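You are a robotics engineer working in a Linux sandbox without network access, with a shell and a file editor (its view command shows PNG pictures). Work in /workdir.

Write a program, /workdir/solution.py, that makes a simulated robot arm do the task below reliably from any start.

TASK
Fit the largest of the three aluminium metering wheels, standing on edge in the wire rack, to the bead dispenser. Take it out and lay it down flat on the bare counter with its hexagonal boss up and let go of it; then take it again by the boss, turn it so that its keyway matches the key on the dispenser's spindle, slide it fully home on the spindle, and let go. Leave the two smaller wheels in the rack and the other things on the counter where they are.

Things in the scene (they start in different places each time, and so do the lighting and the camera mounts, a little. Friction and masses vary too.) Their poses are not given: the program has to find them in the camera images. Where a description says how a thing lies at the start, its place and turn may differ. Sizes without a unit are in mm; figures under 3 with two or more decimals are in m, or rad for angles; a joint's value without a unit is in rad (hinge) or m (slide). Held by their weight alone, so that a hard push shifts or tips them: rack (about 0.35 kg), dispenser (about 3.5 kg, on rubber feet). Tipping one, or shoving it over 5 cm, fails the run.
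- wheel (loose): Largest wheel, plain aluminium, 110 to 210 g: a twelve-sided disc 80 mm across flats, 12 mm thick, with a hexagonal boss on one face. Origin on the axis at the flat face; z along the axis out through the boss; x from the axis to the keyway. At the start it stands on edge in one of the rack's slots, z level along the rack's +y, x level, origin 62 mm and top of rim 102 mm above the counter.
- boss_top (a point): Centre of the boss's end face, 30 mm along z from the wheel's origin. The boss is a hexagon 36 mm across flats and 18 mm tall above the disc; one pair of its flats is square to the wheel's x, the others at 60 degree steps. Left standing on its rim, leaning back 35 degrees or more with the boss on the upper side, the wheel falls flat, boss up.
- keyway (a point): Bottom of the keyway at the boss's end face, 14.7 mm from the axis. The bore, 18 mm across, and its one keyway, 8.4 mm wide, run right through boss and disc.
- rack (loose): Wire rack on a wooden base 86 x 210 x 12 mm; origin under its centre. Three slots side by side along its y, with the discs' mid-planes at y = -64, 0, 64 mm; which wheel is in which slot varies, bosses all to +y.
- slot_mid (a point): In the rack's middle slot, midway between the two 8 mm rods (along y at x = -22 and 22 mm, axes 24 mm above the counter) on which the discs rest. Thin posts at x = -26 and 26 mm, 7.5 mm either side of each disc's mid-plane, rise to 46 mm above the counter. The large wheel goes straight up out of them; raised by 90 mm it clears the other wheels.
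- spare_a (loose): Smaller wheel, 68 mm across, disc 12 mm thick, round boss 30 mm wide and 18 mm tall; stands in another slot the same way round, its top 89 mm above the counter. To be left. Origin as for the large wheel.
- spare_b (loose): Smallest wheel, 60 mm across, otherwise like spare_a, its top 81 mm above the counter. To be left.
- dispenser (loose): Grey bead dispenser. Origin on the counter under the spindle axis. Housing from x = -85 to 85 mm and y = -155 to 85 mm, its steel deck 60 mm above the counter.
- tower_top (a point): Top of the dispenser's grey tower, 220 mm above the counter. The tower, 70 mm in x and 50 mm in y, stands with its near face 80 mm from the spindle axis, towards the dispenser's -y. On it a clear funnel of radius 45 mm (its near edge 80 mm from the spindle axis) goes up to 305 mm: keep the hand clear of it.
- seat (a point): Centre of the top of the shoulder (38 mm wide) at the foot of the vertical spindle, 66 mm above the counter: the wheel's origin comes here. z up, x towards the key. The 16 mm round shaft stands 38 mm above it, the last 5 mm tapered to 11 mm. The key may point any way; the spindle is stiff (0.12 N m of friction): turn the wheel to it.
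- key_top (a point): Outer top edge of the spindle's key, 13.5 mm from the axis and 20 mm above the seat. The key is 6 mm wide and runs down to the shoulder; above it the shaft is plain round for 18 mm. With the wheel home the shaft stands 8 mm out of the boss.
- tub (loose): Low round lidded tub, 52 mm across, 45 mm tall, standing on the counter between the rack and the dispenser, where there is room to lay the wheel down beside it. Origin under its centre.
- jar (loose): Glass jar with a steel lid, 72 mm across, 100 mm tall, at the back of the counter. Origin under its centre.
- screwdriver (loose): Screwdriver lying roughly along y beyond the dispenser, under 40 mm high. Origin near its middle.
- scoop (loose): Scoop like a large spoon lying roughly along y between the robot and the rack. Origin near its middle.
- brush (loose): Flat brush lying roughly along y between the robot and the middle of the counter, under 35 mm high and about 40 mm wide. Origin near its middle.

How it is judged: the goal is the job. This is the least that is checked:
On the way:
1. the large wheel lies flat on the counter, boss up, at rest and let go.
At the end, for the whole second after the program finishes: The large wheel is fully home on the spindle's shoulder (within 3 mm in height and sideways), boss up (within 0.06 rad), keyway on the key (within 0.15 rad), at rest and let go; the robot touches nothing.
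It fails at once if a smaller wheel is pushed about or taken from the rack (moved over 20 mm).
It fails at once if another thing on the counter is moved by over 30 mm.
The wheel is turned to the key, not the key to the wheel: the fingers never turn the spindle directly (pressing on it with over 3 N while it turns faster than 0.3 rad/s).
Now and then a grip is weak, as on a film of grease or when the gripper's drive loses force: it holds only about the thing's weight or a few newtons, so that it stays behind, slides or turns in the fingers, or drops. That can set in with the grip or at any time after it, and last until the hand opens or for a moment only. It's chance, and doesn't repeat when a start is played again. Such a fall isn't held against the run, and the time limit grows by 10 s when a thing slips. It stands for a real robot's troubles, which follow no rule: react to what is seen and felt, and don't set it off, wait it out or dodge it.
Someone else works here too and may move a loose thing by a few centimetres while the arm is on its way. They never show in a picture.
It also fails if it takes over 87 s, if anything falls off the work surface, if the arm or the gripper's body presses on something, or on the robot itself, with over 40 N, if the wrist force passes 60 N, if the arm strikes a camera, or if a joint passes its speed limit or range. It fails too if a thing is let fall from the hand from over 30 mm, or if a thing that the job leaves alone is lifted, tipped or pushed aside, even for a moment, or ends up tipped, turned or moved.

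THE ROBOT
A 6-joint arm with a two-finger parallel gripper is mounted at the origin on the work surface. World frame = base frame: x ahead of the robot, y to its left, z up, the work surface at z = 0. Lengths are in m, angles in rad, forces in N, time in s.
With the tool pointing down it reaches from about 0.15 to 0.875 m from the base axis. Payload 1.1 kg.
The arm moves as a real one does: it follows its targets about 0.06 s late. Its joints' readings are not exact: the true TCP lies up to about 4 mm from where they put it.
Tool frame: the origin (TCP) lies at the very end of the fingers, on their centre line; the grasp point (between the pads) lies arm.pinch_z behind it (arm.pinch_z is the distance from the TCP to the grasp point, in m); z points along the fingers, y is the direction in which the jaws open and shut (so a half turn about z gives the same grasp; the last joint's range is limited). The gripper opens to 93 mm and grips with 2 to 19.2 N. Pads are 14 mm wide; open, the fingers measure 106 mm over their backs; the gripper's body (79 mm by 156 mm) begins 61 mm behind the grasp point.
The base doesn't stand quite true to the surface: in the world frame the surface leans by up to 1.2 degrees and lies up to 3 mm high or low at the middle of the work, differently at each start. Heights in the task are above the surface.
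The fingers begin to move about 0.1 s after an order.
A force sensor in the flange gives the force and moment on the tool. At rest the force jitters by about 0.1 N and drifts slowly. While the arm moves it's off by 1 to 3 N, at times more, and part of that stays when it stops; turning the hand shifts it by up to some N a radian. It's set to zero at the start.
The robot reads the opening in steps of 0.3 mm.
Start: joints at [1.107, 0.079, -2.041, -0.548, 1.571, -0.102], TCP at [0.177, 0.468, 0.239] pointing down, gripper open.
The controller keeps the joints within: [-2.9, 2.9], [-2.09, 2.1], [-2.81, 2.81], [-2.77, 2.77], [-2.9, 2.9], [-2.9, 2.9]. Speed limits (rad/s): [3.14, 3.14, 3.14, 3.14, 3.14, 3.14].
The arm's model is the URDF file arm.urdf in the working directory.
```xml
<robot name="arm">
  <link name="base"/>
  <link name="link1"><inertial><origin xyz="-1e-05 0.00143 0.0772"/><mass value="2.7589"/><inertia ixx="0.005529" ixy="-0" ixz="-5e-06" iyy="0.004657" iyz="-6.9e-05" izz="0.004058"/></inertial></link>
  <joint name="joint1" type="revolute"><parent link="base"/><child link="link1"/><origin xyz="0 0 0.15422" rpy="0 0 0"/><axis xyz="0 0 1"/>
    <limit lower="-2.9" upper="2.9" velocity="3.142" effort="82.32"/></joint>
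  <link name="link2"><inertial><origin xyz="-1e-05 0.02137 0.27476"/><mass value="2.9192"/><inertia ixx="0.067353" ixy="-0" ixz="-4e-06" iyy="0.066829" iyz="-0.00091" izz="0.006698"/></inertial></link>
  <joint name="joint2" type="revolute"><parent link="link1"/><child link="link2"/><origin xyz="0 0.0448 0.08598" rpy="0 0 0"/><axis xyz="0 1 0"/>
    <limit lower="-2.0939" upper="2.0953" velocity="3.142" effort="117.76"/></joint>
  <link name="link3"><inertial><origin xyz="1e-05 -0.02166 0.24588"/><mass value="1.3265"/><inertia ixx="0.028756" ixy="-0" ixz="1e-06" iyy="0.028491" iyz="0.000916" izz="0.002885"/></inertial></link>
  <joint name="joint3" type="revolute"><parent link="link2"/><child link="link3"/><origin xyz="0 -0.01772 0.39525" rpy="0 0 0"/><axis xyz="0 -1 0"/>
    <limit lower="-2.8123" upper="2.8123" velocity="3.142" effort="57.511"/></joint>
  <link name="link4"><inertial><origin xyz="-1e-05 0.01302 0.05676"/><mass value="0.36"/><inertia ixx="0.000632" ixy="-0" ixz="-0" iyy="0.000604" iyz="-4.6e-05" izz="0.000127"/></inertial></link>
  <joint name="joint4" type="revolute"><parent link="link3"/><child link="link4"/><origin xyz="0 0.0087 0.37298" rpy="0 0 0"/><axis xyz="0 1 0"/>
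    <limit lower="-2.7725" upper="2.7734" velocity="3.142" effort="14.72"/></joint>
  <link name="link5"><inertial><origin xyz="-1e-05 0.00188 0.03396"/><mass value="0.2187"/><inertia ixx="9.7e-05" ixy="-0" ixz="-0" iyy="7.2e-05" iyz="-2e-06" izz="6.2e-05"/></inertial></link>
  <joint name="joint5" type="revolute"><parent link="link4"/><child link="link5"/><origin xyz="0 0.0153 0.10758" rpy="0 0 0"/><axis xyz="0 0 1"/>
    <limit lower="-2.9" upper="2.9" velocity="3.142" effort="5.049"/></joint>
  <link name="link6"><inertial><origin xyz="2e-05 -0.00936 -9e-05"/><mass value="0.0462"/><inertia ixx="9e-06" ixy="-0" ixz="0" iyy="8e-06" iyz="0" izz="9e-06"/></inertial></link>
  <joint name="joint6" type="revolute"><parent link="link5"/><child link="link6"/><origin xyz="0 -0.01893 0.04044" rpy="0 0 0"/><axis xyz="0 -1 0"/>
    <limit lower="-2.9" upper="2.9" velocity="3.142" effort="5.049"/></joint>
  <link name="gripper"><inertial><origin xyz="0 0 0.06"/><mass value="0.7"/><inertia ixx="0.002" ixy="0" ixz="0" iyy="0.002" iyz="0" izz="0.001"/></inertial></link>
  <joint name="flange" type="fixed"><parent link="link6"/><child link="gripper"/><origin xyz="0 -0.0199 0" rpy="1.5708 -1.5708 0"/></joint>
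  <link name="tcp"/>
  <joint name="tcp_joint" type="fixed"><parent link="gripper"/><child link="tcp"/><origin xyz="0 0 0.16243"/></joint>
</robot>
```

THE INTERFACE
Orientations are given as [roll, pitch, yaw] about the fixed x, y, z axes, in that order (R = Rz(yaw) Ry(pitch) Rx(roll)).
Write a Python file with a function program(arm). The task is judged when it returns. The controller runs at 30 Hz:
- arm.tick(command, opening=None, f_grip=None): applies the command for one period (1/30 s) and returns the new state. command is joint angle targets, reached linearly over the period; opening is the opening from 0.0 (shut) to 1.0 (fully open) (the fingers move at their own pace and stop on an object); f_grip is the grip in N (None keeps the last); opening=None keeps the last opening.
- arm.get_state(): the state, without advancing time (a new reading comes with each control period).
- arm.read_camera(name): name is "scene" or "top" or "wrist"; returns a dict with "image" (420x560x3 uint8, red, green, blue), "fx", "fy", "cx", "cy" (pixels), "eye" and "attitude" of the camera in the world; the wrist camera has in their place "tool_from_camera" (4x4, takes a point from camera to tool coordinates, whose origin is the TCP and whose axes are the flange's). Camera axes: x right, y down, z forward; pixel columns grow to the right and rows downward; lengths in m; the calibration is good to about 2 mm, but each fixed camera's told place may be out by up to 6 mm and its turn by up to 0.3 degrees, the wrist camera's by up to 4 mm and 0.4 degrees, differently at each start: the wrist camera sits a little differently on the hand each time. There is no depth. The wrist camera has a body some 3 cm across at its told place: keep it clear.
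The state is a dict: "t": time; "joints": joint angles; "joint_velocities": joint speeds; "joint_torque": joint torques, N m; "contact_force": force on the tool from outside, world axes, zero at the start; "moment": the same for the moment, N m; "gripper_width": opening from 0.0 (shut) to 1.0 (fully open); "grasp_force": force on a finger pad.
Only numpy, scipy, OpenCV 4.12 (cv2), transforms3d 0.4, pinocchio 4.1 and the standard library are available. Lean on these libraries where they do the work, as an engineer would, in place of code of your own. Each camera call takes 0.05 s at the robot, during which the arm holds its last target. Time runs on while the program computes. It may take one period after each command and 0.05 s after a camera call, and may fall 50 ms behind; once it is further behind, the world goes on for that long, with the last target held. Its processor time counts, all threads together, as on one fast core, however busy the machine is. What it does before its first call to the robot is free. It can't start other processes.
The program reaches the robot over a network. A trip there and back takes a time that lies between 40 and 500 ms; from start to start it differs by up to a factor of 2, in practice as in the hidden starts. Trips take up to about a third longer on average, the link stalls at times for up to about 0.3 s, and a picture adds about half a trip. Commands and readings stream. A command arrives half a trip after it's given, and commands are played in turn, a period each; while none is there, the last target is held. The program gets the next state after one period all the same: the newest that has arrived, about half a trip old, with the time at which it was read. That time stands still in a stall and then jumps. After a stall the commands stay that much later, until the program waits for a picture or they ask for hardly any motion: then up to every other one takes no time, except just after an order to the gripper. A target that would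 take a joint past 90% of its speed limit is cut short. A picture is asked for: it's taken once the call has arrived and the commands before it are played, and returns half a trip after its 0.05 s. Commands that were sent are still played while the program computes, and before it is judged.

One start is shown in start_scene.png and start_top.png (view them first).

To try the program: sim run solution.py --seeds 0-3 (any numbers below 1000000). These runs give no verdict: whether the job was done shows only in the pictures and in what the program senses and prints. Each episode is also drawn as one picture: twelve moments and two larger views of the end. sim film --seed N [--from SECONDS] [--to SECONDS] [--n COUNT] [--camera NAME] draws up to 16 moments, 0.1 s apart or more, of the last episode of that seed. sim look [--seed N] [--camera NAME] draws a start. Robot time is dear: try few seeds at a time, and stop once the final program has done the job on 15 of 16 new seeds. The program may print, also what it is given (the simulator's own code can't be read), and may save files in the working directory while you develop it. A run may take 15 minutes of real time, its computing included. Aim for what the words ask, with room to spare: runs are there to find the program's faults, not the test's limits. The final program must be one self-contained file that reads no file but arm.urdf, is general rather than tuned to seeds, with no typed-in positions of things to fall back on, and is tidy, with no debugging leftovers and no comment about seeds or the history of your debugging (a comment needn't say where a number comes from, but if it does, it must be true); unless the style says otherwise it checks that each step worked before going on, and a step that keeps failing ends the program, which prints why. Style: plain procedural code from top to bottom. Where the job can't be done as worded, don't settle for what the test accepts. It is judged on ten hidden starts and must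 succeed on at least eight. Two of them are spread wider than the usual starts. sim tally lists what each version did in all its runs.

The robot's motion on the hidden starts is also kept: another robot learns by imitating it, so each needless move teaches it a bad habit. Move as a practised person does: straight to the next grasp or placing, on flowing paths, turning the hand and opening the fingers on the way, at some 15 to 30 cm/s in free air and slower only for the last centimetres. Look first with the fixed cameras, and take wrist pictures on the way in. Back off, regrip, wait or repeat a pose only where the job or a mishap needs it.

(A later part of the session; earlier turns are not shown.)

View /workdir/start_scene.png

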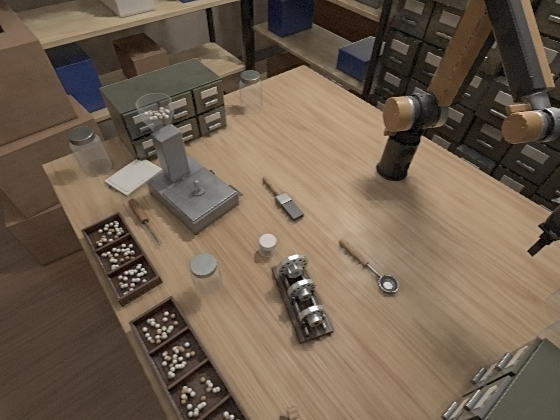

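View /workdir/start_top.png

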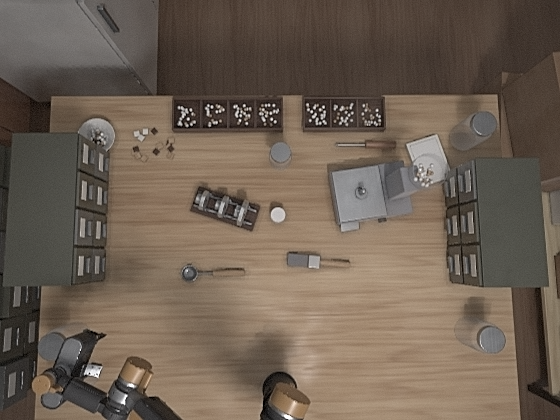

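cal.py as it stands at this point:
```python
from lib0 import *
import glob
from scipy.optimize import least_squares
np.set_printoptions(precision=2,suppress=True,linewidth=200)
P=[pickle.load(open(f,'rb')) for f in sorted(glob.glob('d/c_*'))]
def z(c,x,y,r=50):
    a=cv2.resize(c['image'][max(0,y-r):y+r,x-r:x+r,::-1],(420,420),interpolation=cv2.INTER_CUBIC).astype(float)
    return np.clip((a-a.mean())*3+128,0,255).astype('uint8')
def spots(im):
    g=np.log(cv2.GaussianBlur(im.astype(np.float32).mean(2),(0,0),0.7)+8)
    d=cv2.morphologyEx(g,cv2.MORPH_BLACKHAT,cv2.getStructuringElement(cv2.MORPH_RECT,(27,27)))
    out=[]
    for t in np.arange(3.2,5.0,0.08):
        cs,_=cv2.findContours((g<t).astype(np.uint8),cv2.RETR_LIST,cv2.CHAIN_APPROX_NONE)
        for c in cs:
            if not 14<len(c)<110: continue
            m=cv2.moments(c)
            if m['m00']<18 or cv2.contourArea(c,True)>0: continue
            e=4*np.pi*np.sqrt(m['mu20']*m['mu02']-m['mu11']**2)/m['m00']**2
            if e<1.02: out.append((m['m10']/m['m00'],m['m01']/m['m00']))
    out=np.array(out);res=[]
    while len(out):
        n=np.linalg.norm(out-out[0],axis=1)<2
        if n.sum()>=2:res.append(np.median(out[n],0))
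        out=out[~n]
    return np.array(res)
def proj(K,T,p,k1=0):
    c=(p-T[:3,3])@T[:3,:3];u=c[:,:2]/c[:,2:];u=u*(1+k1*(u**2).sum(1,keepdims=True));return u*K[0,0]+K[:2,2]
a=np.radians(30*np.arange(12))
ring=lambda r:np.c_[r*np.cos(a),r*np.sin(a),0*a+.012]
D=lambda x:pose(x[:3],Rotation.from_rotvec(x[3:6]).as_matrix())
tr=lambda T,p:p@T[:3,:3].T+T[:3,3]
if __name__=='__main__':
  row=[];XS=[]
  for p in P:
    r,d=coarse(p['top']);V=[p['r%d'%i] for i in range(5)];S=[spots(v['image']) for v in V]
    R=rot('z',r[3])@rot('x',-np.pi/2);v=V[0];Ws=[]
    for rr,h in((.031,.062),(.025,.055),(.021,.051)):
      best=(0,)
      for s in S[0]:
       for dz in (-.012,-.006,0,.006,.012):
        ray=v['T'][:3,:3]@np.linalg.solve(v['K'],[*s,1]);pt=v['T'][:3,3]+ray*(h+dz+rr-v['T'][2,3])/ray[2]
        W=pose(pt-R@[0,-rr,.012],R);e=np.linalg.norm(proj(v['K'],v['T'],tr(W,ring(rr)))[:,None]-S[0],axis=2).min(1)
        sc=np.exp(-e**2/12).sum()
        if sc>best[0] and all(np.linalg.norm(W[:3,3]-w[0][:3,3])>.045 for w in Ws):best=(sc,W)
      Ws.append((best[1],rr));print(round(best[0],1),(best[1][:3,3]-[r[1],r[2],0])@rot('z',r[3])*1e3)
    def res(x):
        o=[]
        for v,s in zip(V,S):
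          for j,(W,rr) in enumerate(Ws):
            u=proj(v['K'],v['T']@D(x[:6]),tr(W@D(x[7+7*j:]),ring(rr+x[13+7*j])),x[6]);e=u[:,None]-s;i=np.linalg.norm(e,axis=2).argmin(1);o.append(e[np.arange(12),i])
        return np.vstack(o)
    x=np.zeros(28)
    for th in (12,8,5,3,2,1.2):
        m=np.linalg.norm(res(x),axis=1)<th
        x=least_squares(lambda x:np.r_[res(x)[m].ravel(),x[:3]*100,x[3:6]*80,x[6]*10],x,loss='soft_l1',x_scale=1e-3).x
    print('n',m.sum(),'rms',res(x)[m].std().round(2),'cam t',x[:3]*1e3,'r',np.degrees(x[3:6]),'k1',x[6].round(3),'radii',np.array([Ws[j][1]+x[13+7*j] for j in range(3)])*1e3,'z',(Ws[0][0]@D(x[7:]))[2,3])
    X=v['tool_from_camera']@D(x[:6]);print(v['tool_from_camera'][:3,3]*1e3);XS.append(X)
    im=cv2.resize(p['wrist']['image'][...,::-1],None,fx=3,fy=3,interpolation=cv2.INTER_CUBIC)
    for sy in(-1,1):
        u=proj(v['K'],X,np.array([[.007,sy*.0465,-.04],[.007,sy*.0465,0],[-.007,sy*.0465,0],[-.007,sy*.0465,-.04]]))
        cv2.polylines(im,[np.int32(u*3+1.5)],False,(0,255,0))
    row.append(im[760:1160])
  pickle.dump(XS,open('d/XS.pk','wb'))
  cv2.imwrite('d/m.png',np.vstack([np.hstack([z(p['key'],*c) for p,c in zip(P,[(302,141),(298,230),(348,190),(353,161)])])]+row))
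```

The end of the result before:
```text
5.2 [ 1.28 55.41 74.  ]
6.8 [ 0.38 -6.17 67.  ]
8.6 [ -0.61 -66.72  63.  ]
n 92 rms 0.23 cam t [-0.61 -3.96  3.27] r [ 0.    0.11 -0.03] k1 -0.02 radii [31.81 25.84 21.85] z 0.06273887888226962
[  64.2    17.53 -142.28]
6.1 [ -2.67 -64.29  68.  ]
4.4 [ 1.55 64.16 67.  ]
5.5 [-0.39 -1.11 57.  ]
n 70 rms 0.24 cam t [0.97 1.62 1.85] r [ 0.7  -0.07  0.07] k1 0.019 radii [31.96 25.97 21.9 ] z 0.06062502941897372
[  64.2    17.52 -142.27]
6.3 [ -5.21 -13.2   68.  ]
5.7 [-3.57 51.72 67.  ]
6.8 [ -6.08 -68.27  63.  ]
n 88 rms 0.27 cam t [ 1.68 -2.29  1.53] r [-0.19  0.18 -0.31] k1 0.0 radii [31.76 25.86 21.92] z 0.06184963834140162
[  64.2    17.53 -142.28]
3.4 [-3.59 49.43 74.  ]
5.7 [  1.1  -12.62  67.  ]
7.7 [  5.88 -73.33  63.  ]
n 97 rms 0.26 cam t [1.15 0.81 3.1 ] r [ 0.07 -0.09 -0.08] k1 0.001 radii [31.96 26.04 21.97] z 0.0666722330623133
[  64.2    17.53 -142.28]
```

```bash
cd /workdir; sed -i 's/((.031,.062),(.025,.055),(.021,.051))/((.032,.062),(.026,.055),(.022,.051))/; s/x\[6\]\*10/x[6]*1e4,x[13::7]*1e6/;s/0\*a+.012/0*a+.0122/' cal.py; python3 cal.py | grep rms
cat > cal2.py <<'E'
from cal import *
from scipy.ndimage import map_coordinates
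XS=pickle.load(open('d/XS.pk','rb'))
Q=[pickle.load(open(f,'rb')) for f in sorted(glob.glob('d/q_*'))]
def seg(a,b,n): 
    a,b=np.array(a),np.array(b);return a+np.linspace(.1,.9,n)[:,None]*(b-a),np.tile((b-a)/np.linalg.norm(b-a),(n,1))
w=.0465
S=[seg([.007,-w,0],[-.007,-w,0],15),seg([-.007,-w,0],[-.007,-w,-.035],25),seg([-.007,w,0],[.007,w,0],15),seg([-.007,w,-.035],[-.007,w,0],25)]
pts=np.vstack([s[0] for s in S]);tan=np.vstack([s[1] for s in S])
for k,p in enumerate(P+Q):
    v=p['wrist'];g=cv2.GaussianBlur(v['image'][...,0].astype(np.float32),(0,0),0.8);X=v['tool_from_camera'];x=np.zeros(3)
    f=lambda x,p:proj(v['K'],pose(x)@X,p)
    for reach in (22,8,3):
        u=f(x,pts);t=f(x,pts+tan*1e-4)-u;t/=np.linalg.norm(t,axis=1)[:,None];n=np.c_[t[:,1],-t[:,0]]
        s=np.arange(-reach,reach+.1,.25);uv=u[:,None]+s[:,None]*n[:,None]
        pr=map_coordinates(g,[uv[...,1],uv[...,0]],order=3,mode='nearest');e=u+n*s[np.gradient(pr,axis=1).argmax(1)][:,None]
        o=least_squares(lambda x:((f(x,pts)-e)*n).sum(1),x,loss='cauchy',x_scale=1e-3,f_scale=reach/5);x=o.x
    print(x*1e3,o.fun.std().round(2),end=' ')
    if k<4: print('tcp by fingers, in bundle frame',(XS[k]@np.linalg.inv(pose(x)@X))[:3,3]*1e3,end='')
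    print()
E
python3 cal2.py
```

```text
n 92 rms 0.23 cam t [-0.63 -3.94  1.45] r [ 0.01  0.11 -0.04] k1 -0.0 radii [32. 26. 22.] z 0.06269183722599476
n 70 rms 0.24 cam t [0.99 1.58 1.56] r [ 0.69 -0.07  0.08] k1 0.0 radii [32. 26. 22.] z 0.060622321777151496
n 88 rms 0.28 cam t [ 1.7  -2.31 -0.21] r [-0.19  0.18 -0.31] k1 0.0 radii [32. 26. 22.] z 0.06174898255168921
n 97 rms 0.26 cam t [1.16 0.82 3.01] r [ 0.07 -0.09 -0.08] k1 -0.0 radii [32. 26. 22.] z 0.06664516449331857
[ 2.32 -0.25  4.43] 0.57 tcp by fingers, in bundle frame [ 1.14 -0.06 -1.99]
[-0.13  0.14  3.51] 0.42 tcp by fingers, in bundle frame [-0.09  0.63 -1.65]
[0.97 2.57 1.41] 0.44 tcp by fingers, in bundle frame [ 0.72 -0.23 -1.22]
[-2.48  0.95  4.28] 0.58 tcp by fingers, in bundle frame [ 1.08  0.01 -1.53]
[-0.01  0.35  3.35] 0.33 
[ 2.87 -0.2   0.89] 0.51 
[ 2.34 -0.85  3.12] 0.78 
[1.69 2.99 2.51] 0.38
```

```bash
cd /workdir; cat > a_head.py <<'E'
"""Fit the largest metering wheel to the bead dispenser.

The wheel is taken from the rack by its rim with the hand leaning one way, and laid flat by
leaning the hand the other way. The key is then read with the wrist camera, the wheel is taken
by the pair of boss flats that will keep the hand clear of the tower, and slid on by feel.

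A "hand" is [x, y, z, yaw, lean] of the TCP: yaw is the heading of the camera's side of the
gripper, and a positive lean tips the gripper's body over to that side. Frames are 4x4 matrices.
"""
import cv2
import numpy as np
import pinocchio as pin
from scipy.ndimage import map_coordinates
from scipy.optimize import least_squares
from scipy.spatial import cKDTree
from scipy.spatial.transform import Rotation

cv2.setNumThreads(1)

# Robot
MODEL = pin.buildModelFromUrdf("arm.urdf")
DATA = MODEL.createData()
TCP = MODEL.getFrameId("tcp")
PERIOD = 1 / 30
FULL_OPENING = 0.093
FULL_GRIP = 19.2
FAST, SLOW, TOUCH = 0.28, 0.09, 0.014  # m/s: in free air, close to things, feeling for contact
JOINT_SPEED = 1.8
DEG = np.pi / 180

# Things
DISC_WIDTH, DISC_TOP, BOSS_WIDTH, BOSS_TOP = 0.080, 0.012, 0.036, 0.030
POCKETS = np.array([[0.032 * np.cos(a), 0.032 * np.sin(a), DISC_TOP]
                    for a in np.arange(12) * 30 * DEG])  # dark spots on the large wheel's face
RACK_BASE = (-0.043, 0.043, -0.105, 0.105)
RACK_AXIS_HEIGHT = 0.062
HOUSING = (-0.085, 0.085, -0.155, 0.085)
DECK, SEAT = 0.060, 0.066
KEY_HEIGHT, SHAFT_HEIGHT = 0.020, 0.038

# Plan
MAP_CENTRE, MAP_REACH, MAP_CELL = (0.42, 0.0), (0.40, 0.68), 0.004
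RIM_LEAN = 35 * DEG
RIM_GRIP_DEPTH, RIM_GRIP_HEIGHT = 0.005, 0.009  # TCP past the axis, and above the flat face
BOSS_GRIP_HEIGHT = 0.0155
BOSS_OPENING = 0.066
ATTEMPTS = 4


class StepFailed(Exception):
    """A step cannot be made to work; the message says why."""


# ---------------------------------------------------------------- geometry

def frame(position=(0, 0, 0), yaw=0.0, pitch=0.0, roll=0.0):
    matrix = np.eye(4)
    matrix[:3, :3] = pin.rpy.rpyToMatrix(float(roll), float(pitch), float(yaw))
    matrix[:3, 3] = position
    return matrix


def transform(matrix, points):
    return np.asarray(points) @ matrix[:3, :3].T + matrix[:3, 3]


def heading(vector):
    return np.arctan2(vector[1], vector[0])


def wrap(angle):
    return (angle + np.pi) % (2 * np.pi) - np.pi


def hand_frame(hand):
    return frame(hand[:3], hand[3], hand[4], np.pi)


def raised(hand, height):
    return hand + [0, 0, height, 0, 0]


def tool_frame(joints):
    pin.framesForwardKinematics(MODEL, DATA, joints)
    return DATA.oMf[TCP].homogeneous.copy()


def solve_joints(hand, joints=None):
    """Joint angles for a hand, starting from `joints` or from an elbow-up posture."""
    if joints is None:
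        joints = [heading(hand), 0.4, -2.0, -0.83, np.pi / 2, heading(hand) - hand[3]]
    joints = np.array(joints)
    goal = pin.SE3(hand_frame(hand))
    for _ in range(40):
        pin.framesForwardKinematics(MODEL, DATA, joints)
        error = pin.log6(DATA.oMf[TCP].actInv(goal)).vector
        if error @ error < 1e-11:
            return joints
        jacobian = pin.computeFrameJacobian(MODEL, DATA, joints, TCP)
        step = jacobian.T @ np.linalg.solve(jacobian @ jacobian.T + 1e-6 * np.eye(6), error)
        joints += step * min(1.0, 0.3 / np.abs(step).max())
    return None


def reachable(hand, margin=0.03):
    joints = solve_joints(hand)
    return joints is not None and bool(np.all(np.abs(joints) < MODEL.upperPositionLimit - margin))


def tower_clearance(hand, dispenser):
    """Least distance from the gripper's body, the camera and the wrist to tower and funnel."""
    balls = [(x, y, z, 0) for x in (-0.0395, 0, 0.0395) for y in np.linspace(-0.078, 0.078, 13)
             for z in (-0.0725, -0.15)] + [(0.064, 0.0175, -0.142, 0.022), (0, 0, -0.19, 0.04)]
    balls = np.array(balls)
    x, y, z = transform(np.linalg.inv(dispenser) @ hand_frame(hand), balls[:, :3]).T
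    tower = [np.abs(x) - 0.035, np.abs(y + 0.105) - 0.025, z - 0.220]
    funnel = [np.hypot(x, y + 0.125) - 0.045, 0.220 - z, z - 0.305]
    return (np.linalg.norm(np.maximum([tower, funnel], 0), axis=1) - balls[:, 3]).min()


# ---------------------------------------------------------------- picture tools

def project(view, points):
    rays = transform(np.linalg.inv(view["frame"]), points) @ view["matrix"].T
    return rays[..., :2] / rays[..., 2:]


def grid(reach, cell):
    """x and y of the cells of a grid that spans +-reach about its middle."""
    return np.meshgrid(*[np.arange(-n, n + 1) * cell for n in np.round(np.divide(reach, cell))])


def rectify(view, channel, plane, reach, cell):
    """The picture laid out on a grid in the xy plane of a frame; 0 where it shows nothing."""
    x, y = grid(reach, cell)
    cells = np.array([[cell, 0, x[0, 0]], [0, cell, y[0, 0]], [0, 0, 0], [0, 0, 1]])
    homography = view["matrix"] @ (np.linalg.inv(view["frame"]) @ plane)[:3] @ cells
    return cv2.warpPerspective(channel, homography, x.shape[::-1],
                               flags=cv2.INTER_CUBIC | cv2.WARP_INVERSE_MAP)


def brightness(view):
    return np.log(view["image"].mean(axis=2) + 8)


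def warmth(view):
    """About 0.35 on the wooden counter and about 0 on metal and grey paint."""
    red, blue = view["image"][..., 0], view["image"][..., 2]
    return (red - blue) / (red + 5)


def greyness(view):
    return np.clip((0.22 - warmth(view)) / 0.12, 0, 1)


def sample_edges(edges, count):
    """Points along (start, end) edges, and the edge's direction at each."""
    starts, ends = np.array(edges, float).transpose(1, 0, 2)
    points = np.linspace(starts, ends, count + 2, axis=1)[:, 1:-1].reshape(-1, 3)
    along = (ends - starts) / np.linalg.norm(ends - starts, axis=1, keepdims=True)
    return points, np.repeat(along, count, axis=0)


def edge_profiles(view, channel, placement, edges, count, offsets):
    """Pixels along the edges, their leftward normals, and the channel's slope across them."""
    points, along = sample_edges(edges, count)
    pixels = project(view, transform(placement, points))
    ahead = project(view, transform(placement, points + 1e-4 * along)) - pixels
    normals = ahead[:, ::-1] * [1, -1] / np.linalg.norm(ahead, axis=1, keepdims=True)
    across = pixels[:, None] + offsets[:, None] * normals[:, None]
    values = map_coordinates(channel, [across[..., 1], across[..., 0]], order=1, cval=np.nan)
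    return pixels, normals, np.gradient(values, offsets, axis=1)


def fit_outline(view, channel, edges, place, spread, reaches, least_slope):
    """Fit place(values) to edges that have the channel's higher side on their left.

    The values are expected within `spread` of zero. Returns the frame, and for each edge how many
    of its points agree with it.
    """
    channel = cv2.GaussianBlur(channel, (0, 0), 1.0)
    points = sample_edges(edges, 40)[0]
    values = np.zeros(len(spread))
    for reach in reaches:
        offsets = np.arange(-reach, reach + 0.1, 0.5)
        pixels, normals, slopes = edge_profiles(view, channel, place(values), edges, 40, offsets)
        seen = slopes.max(axis=1) > least_slope
        found = pixels + normals * offsets[slopes.argmax(axis=1), None]

        def misses(trial):
            return ((project(view, transform(place(trial), points)) - found) * normals).sum(axis=1)

        values = least_squares(lambda trial: np.r_[misses(trial)[seen], trial / spread], values,
                               x_scale=spread, loss="cauchy", f_scale=reach / 5, max_nfev=12).x
    return place(values), (seen & (np.abs(misses(values)) < 1.5)).reshape(-1, 40).sum(axis=1)


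def find_box(evidence, plane, reach, box, yaws):
    """The frame at which a box best fits a patch of high evidence on the map, and its contrast."""
    x, y = grid([np.hypot(box[0], box[2]) + 0.02] * 2, MAP_CELL)
    best = (-np.inf, None)
    for yaw in yaws:
        u, v = x * np.cos(yaw) + y * np.sin(yaw), y * np.cos(yaw) - x * np.sin(yaw)
        beyond = np.maximum.reduce([box[0] - u, u - box[1], box[2] - v, v - box[3]])
        inside, border = beyond <= 0, (beyond > 0) & (beyond < 0.016)
        kernel = np.float32(inside / inside.sum() - border / border.sum())
        _, score, _, cell = cv2.minMaxLoc(
            cv2.filter2D(evidence, -1, kernel, borderType=cv2.BORDER_CONSTANT))
        if score > best[0]:
            best = (score, plane @ frame([*(np.multiply(cell, MAP_CELL) - reach), 0], yaw))
    return best[1], best[0]


# ---------------------------------------------------------------- finding things

def survey_counter(view):
    """From the top camera: rack, dispenser, and maps of the distance to any and to tall things."""
    def on_map(channel, height, reach=MAP_REACH):
        return rectify(view, channel, frame([*MAP_CENTRE, height]), reach, MAP_CELL)

    def locate(name, channel, box, height):
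        reach = (0.32, 0.52)
        search = (on_map(channel, height, reach), frame([*MAP_CENTRE, height]), reach, box)
        rough, _ = find_box(*search, np.arange(-70, 71, 10) * DEG)
        found, contrast = find_box(*search, heading(rough[:, 0]) + np.arange(-6, 7, 2) * DEG)
        if contrast < 0.35:
            raise StepFailed(f"the top camera does not show the {name}")
        return found @ frame([0, 0, -height])

    def distances(mask):
        return cv2.distanceTransform(np.uint8(mask == 0), cv2.DIST_L2, 5) * MAP_CELL

    red, grey = view["image"][..., 0], greyness(view)
    dark = np.clip((0.5 - red / np.median(on_map(red, 0))) / 0.15, 0, 1)
    rack = locate("rack", np.maximum(dark, 0.6 * grey), RACK_BASE, 0.012)
    dispenser = locate("dispenser", grey, HOUSING, DECK)

    # Wooden handles have the counter's colour and show only by their outlines.
    outlines = cv2.morphologyEx(cv2.GaussianBlur(brightness(view), (0, 0), 0.8),
                                cv2.MORPH_GRADIENT, np.ones((3, 3))) > 0.22
    things = on_map(np.float32(outlines | (grey > 0.9) | (dark > 0.9)), 0.01) > 0.5
    tall = cv2.morphologyEx(np.uint8(on_map(np.maximum(grey, dark), 0) > 0.7), cv2.MORPH_OPEN,
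                            cv2.getStructuringElement(cv2.MORPH_ELLIPSE, (16, 16)))
    return rack, dispenser, {"any": distances(things), "tall": distances(tall)}


def room(distances, points):
    """Look up a distance map under world points."""
    cells = (np.asarray(points)[..., :2] - MAP_CENTRE + MAP_REACH) / MAP_CELL
    return map_coordinates(distances, [cells[..., 1], cells[..., 0]], order=1, mode="nearest")


def find_camera_shift(view):
    """How far the wrist camera sits from its told place, from the outline of the open pads."""
    x, y, tip, root = 0.0065, FULL_OPENING / 2, -0.0016, -0.036
    edges = [((x, -y, tip), (-x, -y, tip)), ((-x, -y, tip), (-x, -y, root)),
             ((-x, y, tip), (x, y, tip)), ((-x, y, root), (-x, y, tip))]
    pads, support = fit_outline(view, view["image"][..., 0], edges,
                                lambda shift: view["tool"] @ frame(shift),
                                np.full(3, 0.004), (22, 8, 3), 3.0)
    if support.min() < 15:
        raise StepFailed("the wrist camera does not show the finger pads")
    return np.linalg.inv(pads) @ view["tool"]


def find_dark_spots(view):
    """Centres of the small dark ellipses that hold their place over several grey levels."""
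    smooth = cv2.GaussianBlur(brightness(view), (0, 0), 0.7)
    centres = []
    for level in np.arange(3.0, 5.3, 0.08):
        contours, _ = cv2.findContours(np.uint8(smooth < level), cv2.RETR_LIST,
                                       cv2.CHAIN_APPROX_NONE)
        for contour in contours:
            if 14 < len(contour) < 120 and cv2.contourArea(contour, oriented=True) < -18:
                m = cv2.moments(contour)
                if 4 * np.pi * np.sqrt(m["mu20"] * m["mu02"] - m["mu11"] ** 2) < 1.02 * m["m00"] ** 2:
                    centres.append((m["m10"] / m["m00"], m["m01"] / m["m00"]))
    centres, spots = np.array(centres), []
    while len(centres):
        same = np.linalg.norm(centres - centres[0], axis=1) < 2.5
        if same.sum() >= 2:
            spots.append(np.median(centres[same], axis=0))
        centres = centres[~same]
    return np.array(spots)


def fit_pockets(view, spots, wheel):
    """Refine a wheel's frame on the spots near its pockets; returns their number and the frame."""
    for tolerance in (7.0, 3.0, 1.3):
        misses, nearest = spots.query(project(view, transform(wheel, POCKETS)))
        matched = misses < tolerance
        if matched.sum() < 5:
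            return 0, wheel
        local = np.linalg.inv(view["frame"]) @ wheel
        turn, shift = cv2.solvePnPRefineLM(
            POCKETS[matched], spots.data[nearest[matched]], view["matrix"], None,
            cv2.Rodrigues(local[:3, :3])[0], local[:3, 3:].copy())
        local[:3] = np.hstack([cv2.Rodrigues(turn)[0], shift])
        wheel = view["frame"] @ local
    return matched.sum(), wheel


def find_wheel(view, guesses):
    """The large wheel's frame, up to a twelfth of a turn, or None.

    Each guess gives an attitude and a height, and is tried all over the picture. The height tells
    the large wheel from the others, whose smaller rings of pockets would seem further away.
    """
    spots = find_dark_spots(view)
    if len(spots) < 5:
        return None
    eye = view["frame"][:3, 3]
    rays = np.c_[spots, np.ones(len(spots))] @ (view["frame"][:3, :3] @ np.linalg.inv(view["matrix"])).T
    spots, trials = cKDTree(spots), []
    for guess in guesses:
        pockets = transform(guess, POCKETS)
        depths = (pockets[:, 2] - eye[2]) / rays[:, 2:]
        shifts = (eye + depths[..., None] * rays[:, None] - pockets).reshape(-1, 3)
        misses, _ = spots.query(project(view, pockets + shifts[:, None]), distance_upper_bound=9)
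        scores = np.exp(-(misses / 4) ** 2).sum(axis=1)
        trials.append((scores.max(), frame(shifts[scores.argmax()]) @ guess))
    most, best = 0, None
    for _, trial in sorted(trials, key=lambda scored: -scored[0])[:4]:
        count, wheel = fit_pockets(view, spots, trial)
        if count > most and abs(wheel[2, 3] - trial[2, 3]) < 0.015:
            most, best = count, wheel
    return best


def edge_strengths(view, placement, edges):
    """How sharply the brightness changes across each edge, allowing it to be a little off."""
    smooth = cv2.GaussianBlur(brightness(view), (0, 0), 0.6)
    slopes = edge_profiles(view, smooth, placement, edges, 10, np.arange(-1.5, 1.6, 0.5))[2]
    return np.abs(np.nan_to_num(slopes).reshape(len(edges), 10, -1).mean(axis=1)).max(axis=1)


def turn_to_keyway(view, wheel):
    """The wheel's frame turned in twelfths until boss, bore and keyway match the picture."""
    def hexagon(width):
        corners = [(width / np.sqrt(3) * np.cos(a), width / np.sqrt(3) * np.sin(a), BOSS_TOP)
                   for a in np.arange(30, 331, 60) * DEG]
        return list(zip(corners, corners[1:]))

    notch = [(0.009, -0.0042, BOSS_TOP), (0.0147, -0.0042, BOSS_TOP),
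             (0.0147, 0.0042, BOSS_TOP), (0.009, 0.0042, BOSS_TOP)]
    edges = hexagon(BOSS_WIDTH) + hexagon(0.018) + list(zip(notch, notch[1:] + notch[:1]))
    weights = [1] * 10 + [1, 1, 1, -2]  # there is no edge across the keyway's mouth
    turns = [frame(yaw=k * 30 * DEG) for k in range(12)]
    strengths = edge_strengths(view, wheel, np.vstack([transform(t, edges) for t in turns]))
    scores = np.sqrt(strengths).reshape(12, -1) @ weights
    DBG('keyway', scores.round(2))
    return wheel @ turns[scores.argmax()]


def find_dispenser(view, expected):
    """The dispenser's frame from its outline in a wrist picture taken above the deck, or None."""
    deck, reach = expected @ frame([0, 0, DECK]), (0.16, 0.16)
    evidence = rectify(view, greyness(view) - 0.5, deck, reach, MAP_CELL)
    rough, _ = find_box(evidence, deck, reach, HOUSING, np.arange(-15, 16, 5) * DEG)
    rough = rough @ frame([0, 0, -DECK])

    # A wall that faces the camera ends against the counter at its foot, any other at its top.
    eye, half = transform(np.linalg.inv(rough), view["frame"][:3, 3]), HOUSING[1]
    left, front, right = np.where(np.array([-eye[0], eye[1], eye[0]]) > half, 0.006, DECK - 0.003)
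    edges = [((-half, -half, left), (-half, half, left)),
             ((-half, half, front), (half, half, front)),
             ((half, half, right), (half, -half, right))]
    tint = view["image"][..., 0] - view["image"][..., 2]
    found, support = fit_outline(view, tint, edges, lambda v: rough @ frame(v[:3], v[3]),
                                 np.array([0.02, 0.02, 0.002, 0.2]), (25, 10, 4), 2.0)
    DBG('housing', support, (found[:3, 3] - rough[:3, 3]) * 1e3)
    return found if support[1] >= 10 and support[0] + support[2] >= 10 else None


def find_seat(view, dispenser):
    """The seat's frame, centred on the round edge of the shoulder."""
    seat, cell, slack = dispenser @ frame([0, 0, SEAT]), 0.00025, 0.004
    patch = cv2.GaussianBlur(rectify(view, brightness(view), seat, [0.021 + slack] * 2, cell), (0, 0), 1.2)
    slope_y, slope_x = np.gradient(patch)
    slope = slope_x + 1j * slope_y
    direction = slope ** 2 / (np.abs(slope) ** 2 + 0.01 ** 2)
    x, y = grid([0.021] * 2, cell)
    ring = np.exp(2j * np.arctan2(y, x) - ((np.hypot(x, y) - 0.0187) / 0.0005) ** 2)
    match = cv2.matchTemplate(*[np.float32(np.dstack([a.real, a.imag])) for a in (direction, ring)],
                              cv2.TM_CCORR)
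    return seat @ frame([*(np.multiply(cv2.minMaxLoc(match)[3], cell) - slack), 0])


def find_key(view, dispenser):
    """The key's angle in the dispenser's frame, and how much clearer it is than its opposite.

    The shoulder's brush marks run square to the key and give its line. The key's flanks, which cut
    across the marks, tell at which end of that line it stands.
    """
    seat, cell, reach = find_seat(view, dispenser), 0.0003, [0.018] * 2
    eye = transform(np.linalg.inv(seat), view["frame"][:3, 3])

    def clear_of_shaft(x, y, z):
        shares = (np.linspace(z, SHAFT_HEIGHT - 0.004, 6) - z) / (eye[2] - z)
        return np.min([np.hypot(x + s * (eye[0] - x), y + s * (eye[1] - y)) for s in shares], axis=0) > 0.009

    x, y = grid(reach, cell)
    patch = rectify(view, brightness(view), seat, reach, cell)
    marks = np.clip(patch - cv2.GaussianBlur(patch, (0, 0), 2.5), -0.03, 0.03)
    bare = (np.hypot(x, y) < 0.017) & clear_of_shaft(x, y, 0.0)
    angles, contrasts = np.arange(0, 180, 0.5) * DEG, []
    for angle in angles:
        rows = np.int32((x[bare] * np.cos(angle) + y[bare] * np.sin(angle) + 0.02) / cell)
        contrasts.append((np.bincount(rows, marks[bare]) ** 2 / (np.bincount(rows) + 5)).sum())
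    contrasts = gaussian_filter1d(contrasts, 2, mode="wrap")
    line = angles[contrasts.argmax()]

    flanks = []
    for angle in (line, line + np.pi):
        top = rectify(view, brightness(view), seat @ frame([0, 0, KEY_HEIGHT], angle), reach, cell)
        slope = np.gradient(cv2.GaussianBlur(top, (0, 0), 1.0) - cv2.GaussianBlur(top, (0, 0), 5), axis=0)
        turned = (x + 1j * y) * np.exp(1j * angle)
        zone = ((x > 0.0085) & (x < 0.0135) & (np.abs(y) < 0.005)
                & clear_of_shaft(turned.real, turned.imag, KEY_HEIGHT))
        steps = np.abs((slope * zone).sum(axis=1)) / (zone.sum(axis=1) + 4)
        flanks.append(sum(steps[np.abs(y[:, 0] - side) < 0.001].max() for side in (-0.003, 0.003)))
    DBG('key', round(line / DEG), 'peak', (contrasts.max() / np.median(contrasts)).round(1), np.array(flanks) * 1e3, 'seat', (np.linalg.inv(dispenser) @ seat)[:2, 3] * 1e3, 'eye', eye * 1e3)
    return line + np.pi * np.argmax(flanks), max(flanks) / (min(flanks) + 1e-4)

E
sed -i 's/import map_coordinates/import gaussian_filter1d, map_coordinates/; /transform import Rotation/d' a_head.py
cat > t1.py <<'E'
import pickle,glob,time,re
exec(open('a_head.py').read())
np.set_printoptions(precision=1,suppress=True,linewidth=200)
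DBG=lambda *a:print('   ',*a)
def V(c,sh=np.eye(4)):
    v=dict(image=np.float32(c['image']),matrix=c['K'],frame=c['T'])
    if 'tool_from_camera' in c: v['tool']=tool_frame(c['q']);v['frame']=v['tool']@sh@c['tool_from_camera']
    return v
T=[]
for f in sorted(glob.glob('d/[cq]_*')):
    p=pickle.load(open(f,'rb'));t=time.time();rack,disp,maps=survey_counter(V(p['top']));t1=time.time();sh=find_camera_shift(V(p['wrist']));print(f,round(t1-t,2),sh[:3,3]*1e3)
    for n in ['r0','rack20','rack38']:
        if n in p:
            v=V(p[n],sh);t=time.time();w=find_wheel(v,[rack@frame([0,0,.062+dz],roll=-np.pi/2) for dz in(-.008,0,.008)])
            print('  ',n,None if w is None else (w[:3,3]*1e3,w[:3,2]*57,w[2,0]*57),round(time.time()-t,2))
    for n in ['key','near','mid']:
        if n in p:
            v=V(p[n],sh);t=time.time();d=find_dispenser(v,disp);a,c=find_key(v,d);print('  ',n,d[:3,3]*1e3,round(a/DEG),round(c,1),round(time.time()-t,2))
            im=rectify(v,brightness(v),find_seat(v,d)@frame([0,0,.02],a),[.025]*2,.000125);im=cv2.cvtColor(np.uint8(np.clip((im-im.mean())*250+128,0,255)),8)
            for yy in(176,224):cv2.circle(im,(308,yy),2,(0,255,0),-1)
            T.append(im)
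cv2.imwrite('d/m.png',np.vstack([np.hstack(T[i:i+4]) for i in(0,4,8)]))
T=[]
for f in sorted(glob.glob('pics/look_*'),key=lambda f:int(re.findall(r'\d+',f)[0]))[2:38]:
    v=V(pickle.load(open('d/p_406284.pkl','rb'))['top']);v['image']=np.float32(cv2.imread(f)[...,::-1]);rack,disp,maps=survey_counter(v)
    im=np.uint8(np.clip(rectify(v,v['image'],frame([*MAP_CENTRE,.01]),MAP_REACH,MAP_CELL),0,255))[...,::-1].copy()
    im[maps['any']==0,1]=220;im[maps['tall']==0,0]=255
    for F,b in((rack,RACK_BASE),(disp,HOUSING)):
        c=(transform(F,[[b[0],b[2],0],[b[1],b[2],0],[b[1],b[3],0],[b[0],b[3],0]])[:,:2]-MAP_CENTRE+MAP_REACH)/MAP_CELL;cv2.polylines(im,[np.int32(c+.5)],True,(0,0,255))
    T.append(im)
cv2.imwrite('d/m2.png',np.vstack([np.hstack(T[i:i+9]) for i in range(0,36,9)]))
E
python3 t1.py
```

View /workdir/d/m.png

View /workdir/d/m2.png

```text
d/c_383661.pkl 0.14 [ 2.8 -0.3  2.8]
   r0 (array([469.7, 186.3,  61.9]), array([37.4, 43. ,  0.6]), np.float64(0.8970092267534148)) 0.03
    housing [13 36  0] [-3.2 -3.2 -0. ]
    key 116 peak 1.5 [ 5.7 12.4] seat [4. 4.] eye [ -9.2   4.1 211.5]
   key [ 540.6 -284.2   -0. ] 296 2.1 0.07
d/c_401550.pkl 0.11 [0.4 0.1 1.9]
   r0 (array([631.7, 119.6,  61.6]), array([ 9.8, 56.1, -1.3]), np.float64(0.6549450273052835)) 0.02
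    housing [28 38 40] [-0.6  1.2 -4.4]
    key 40 peak 14.3 [52.3  8.7] seat [-0.8  0.5] eye [ 27.9   4.8 215.9]
   key [ 415.4 -234.8   -4.4] 40 5.9 0.07
d/c_403529.pkl 0.13 [ 1.4  2.6 -0.1]
   r0 (array([444.2, 161. ,  61.2]), array([ 9.2, 56.2,  1. ]), np.float64(0.5687970011984474)) 0.03
    housing [12 36 40] [0.4 1.9 5. ]
    key 39 peak 5.4 [ 6.9 46.5] seat [3.7 3. ] eye [  6.9  28.8 209.2]
   key [ 439.8 -186.8    5. ] 219 6.6 0.08
d/c_417000.pkl 0.12 [-2.   1.   2.6]
   r0 (array([609.5, 287.2,  67.4]), array([-4.5, 56.8,  0.7]), np.float64(0.9255858277029899)) 0.03
    housing [13 37  0] [-0.8  3.2  0. ]
    key 166 peak 2.3 [ 6.4 11.6] seat [4.  1.8] eye [ -1.5  30.  210.5]
   key [ 539.3 -220.3    0. ] 346 1.8 0.07
d/q_383259.pkl 0.11 [0.5 0.4 1.8]
   rack20 None 0.02
   rack38 (array([495.3, 275.5,  59.8]), array([12.3, 55.7,  0.5]), np.float64(1.1357313422316258)) 0.02
    housing [13 38 33] [0.2 1.8 4.6]
    key 162 peak 4.3 [29.8 12.6] seat [4. 2.] eye [ 20.3  35.4 242.7]
   near [ 484.4 -198.5    4.6] 162 2.3 0.07
    housing [22 40 40] [  0.1  -9.3 -11.7]
    key 70 peak 2.6 [7.6 0. ] seat [-0.8  2.5] eye [ 20.8 113.5 296.8]
   mid [ 487.  -202.1  -11.7] 70 75.5 0.07
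d/q_391542.pkl 0.11 [ 3.3 -0.2 -0.5]
   rack20 (array([526.3, 251.4,  62.3]), array([-7.4, 56.5,  0.9]), np.float64(0.5341953698094748)) 0.02
   rack38 (array([526.6, 253. ,  63.9]), array([-7.4, 56.5,  1.2]), np.float64(0.7589411022151781)) 0.03
    housing [24 40 39] [ 4.1  0.6 -9.6]
    key 4 peak 13.7 [113.9   5.5] seat [ 0.  -1.5] eye [-11.9  66.3 259.3]
   near [ 550.4 -160.2   -9.6] 4 20.4 0.07
    housing [23 40 37] [ 1.9 -8.1 -9.6]
    key 5 peak 7.1 [111.6  17.9] seat [-0.5 -2.5] eye [  7.8 137.  296.5]
   mid [ 534.  -151.2   -9.6] 5 6.2 0.07
d/q_402658.pkl 0.11 [ 2.9 -0.8  1.5]
   rack20 (array([470.9, 235.1,  66. ]), array([-5.1, 56.8,  0.6]), np.float64(-0.10754208429976078)) 0.02
   rack38 (array([470.9, 235.5,  66.5]), array([-5.2, 56.8,  0.9]), np.float64(-0.10667416171968544)) 0.03
    housing [22 40 37] [ 2.6 -0.4 -6.9]
    key 51 peak 10.4 [12.9 41.3] seat [ 0.5 -0.8] eye [  2.6  57.6 254.6]
   near [ 480.3 -182.8   -6.9] 231 3.2 0.07
    housing [23 40 34] [ -1.9 -12.8  -7. ]
    key 52 peak 8.0 [8.1 5.1] seat [0.5 4. ] eye [  4.  138.2 292. ]
   mid [ 477.1 -191.4   -7. ] 52 1.6 0.07
d/q_406284.pkl 0.12 [2.2 3.  0.9]
   rack20 (array([473.3, 346.1,  61.7]), array([-34.5,  45.3,   0.3]), np.float64(-0.10994135784466363)) 0.02
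   rack38 (array([473.9, 344.4,  60.4]), array([-34.2,  45.6,   0.7]), np.float64(-0.8612107642021466)) 0.02
    housing [23 40 37] [ 4.2  1.6 -8.9]
    key 174 peak 2.3 [ 7.5 57.1] seat [ 1.  -1.3] eye [ -6.9  65.  257.2]
   near [ 590.  -186.8   -8.9] 354 7.5 0.07
    housing [25 40 37] [  1.6 -16.1  -8.5]
    key 10 peak 2.3 [9.3 9.7] seat [-1.5 -3.7] eye [ -5.3 153.7 294.1]
   mid [ 588.5 -196.6   -8.5] 190 1.0 0.07
Traceback (most recent call last):
  File "/workdir/t1.py", line 25, in <module>
    v=V(pickle.load(open('d/p_406284.pkl','rb'))['top']);v['image']=np.float32(cv2.imread(f)[...,::-1]);rack,disp,maps=survey_counter(v)
  File "/workdir/t1.py", line 6, in V
    v=dict(image=np.float32(c['image']),matrix=c['K'],frame=c['T'])
                                               ~^^^^^
KeyError: 'K'
```

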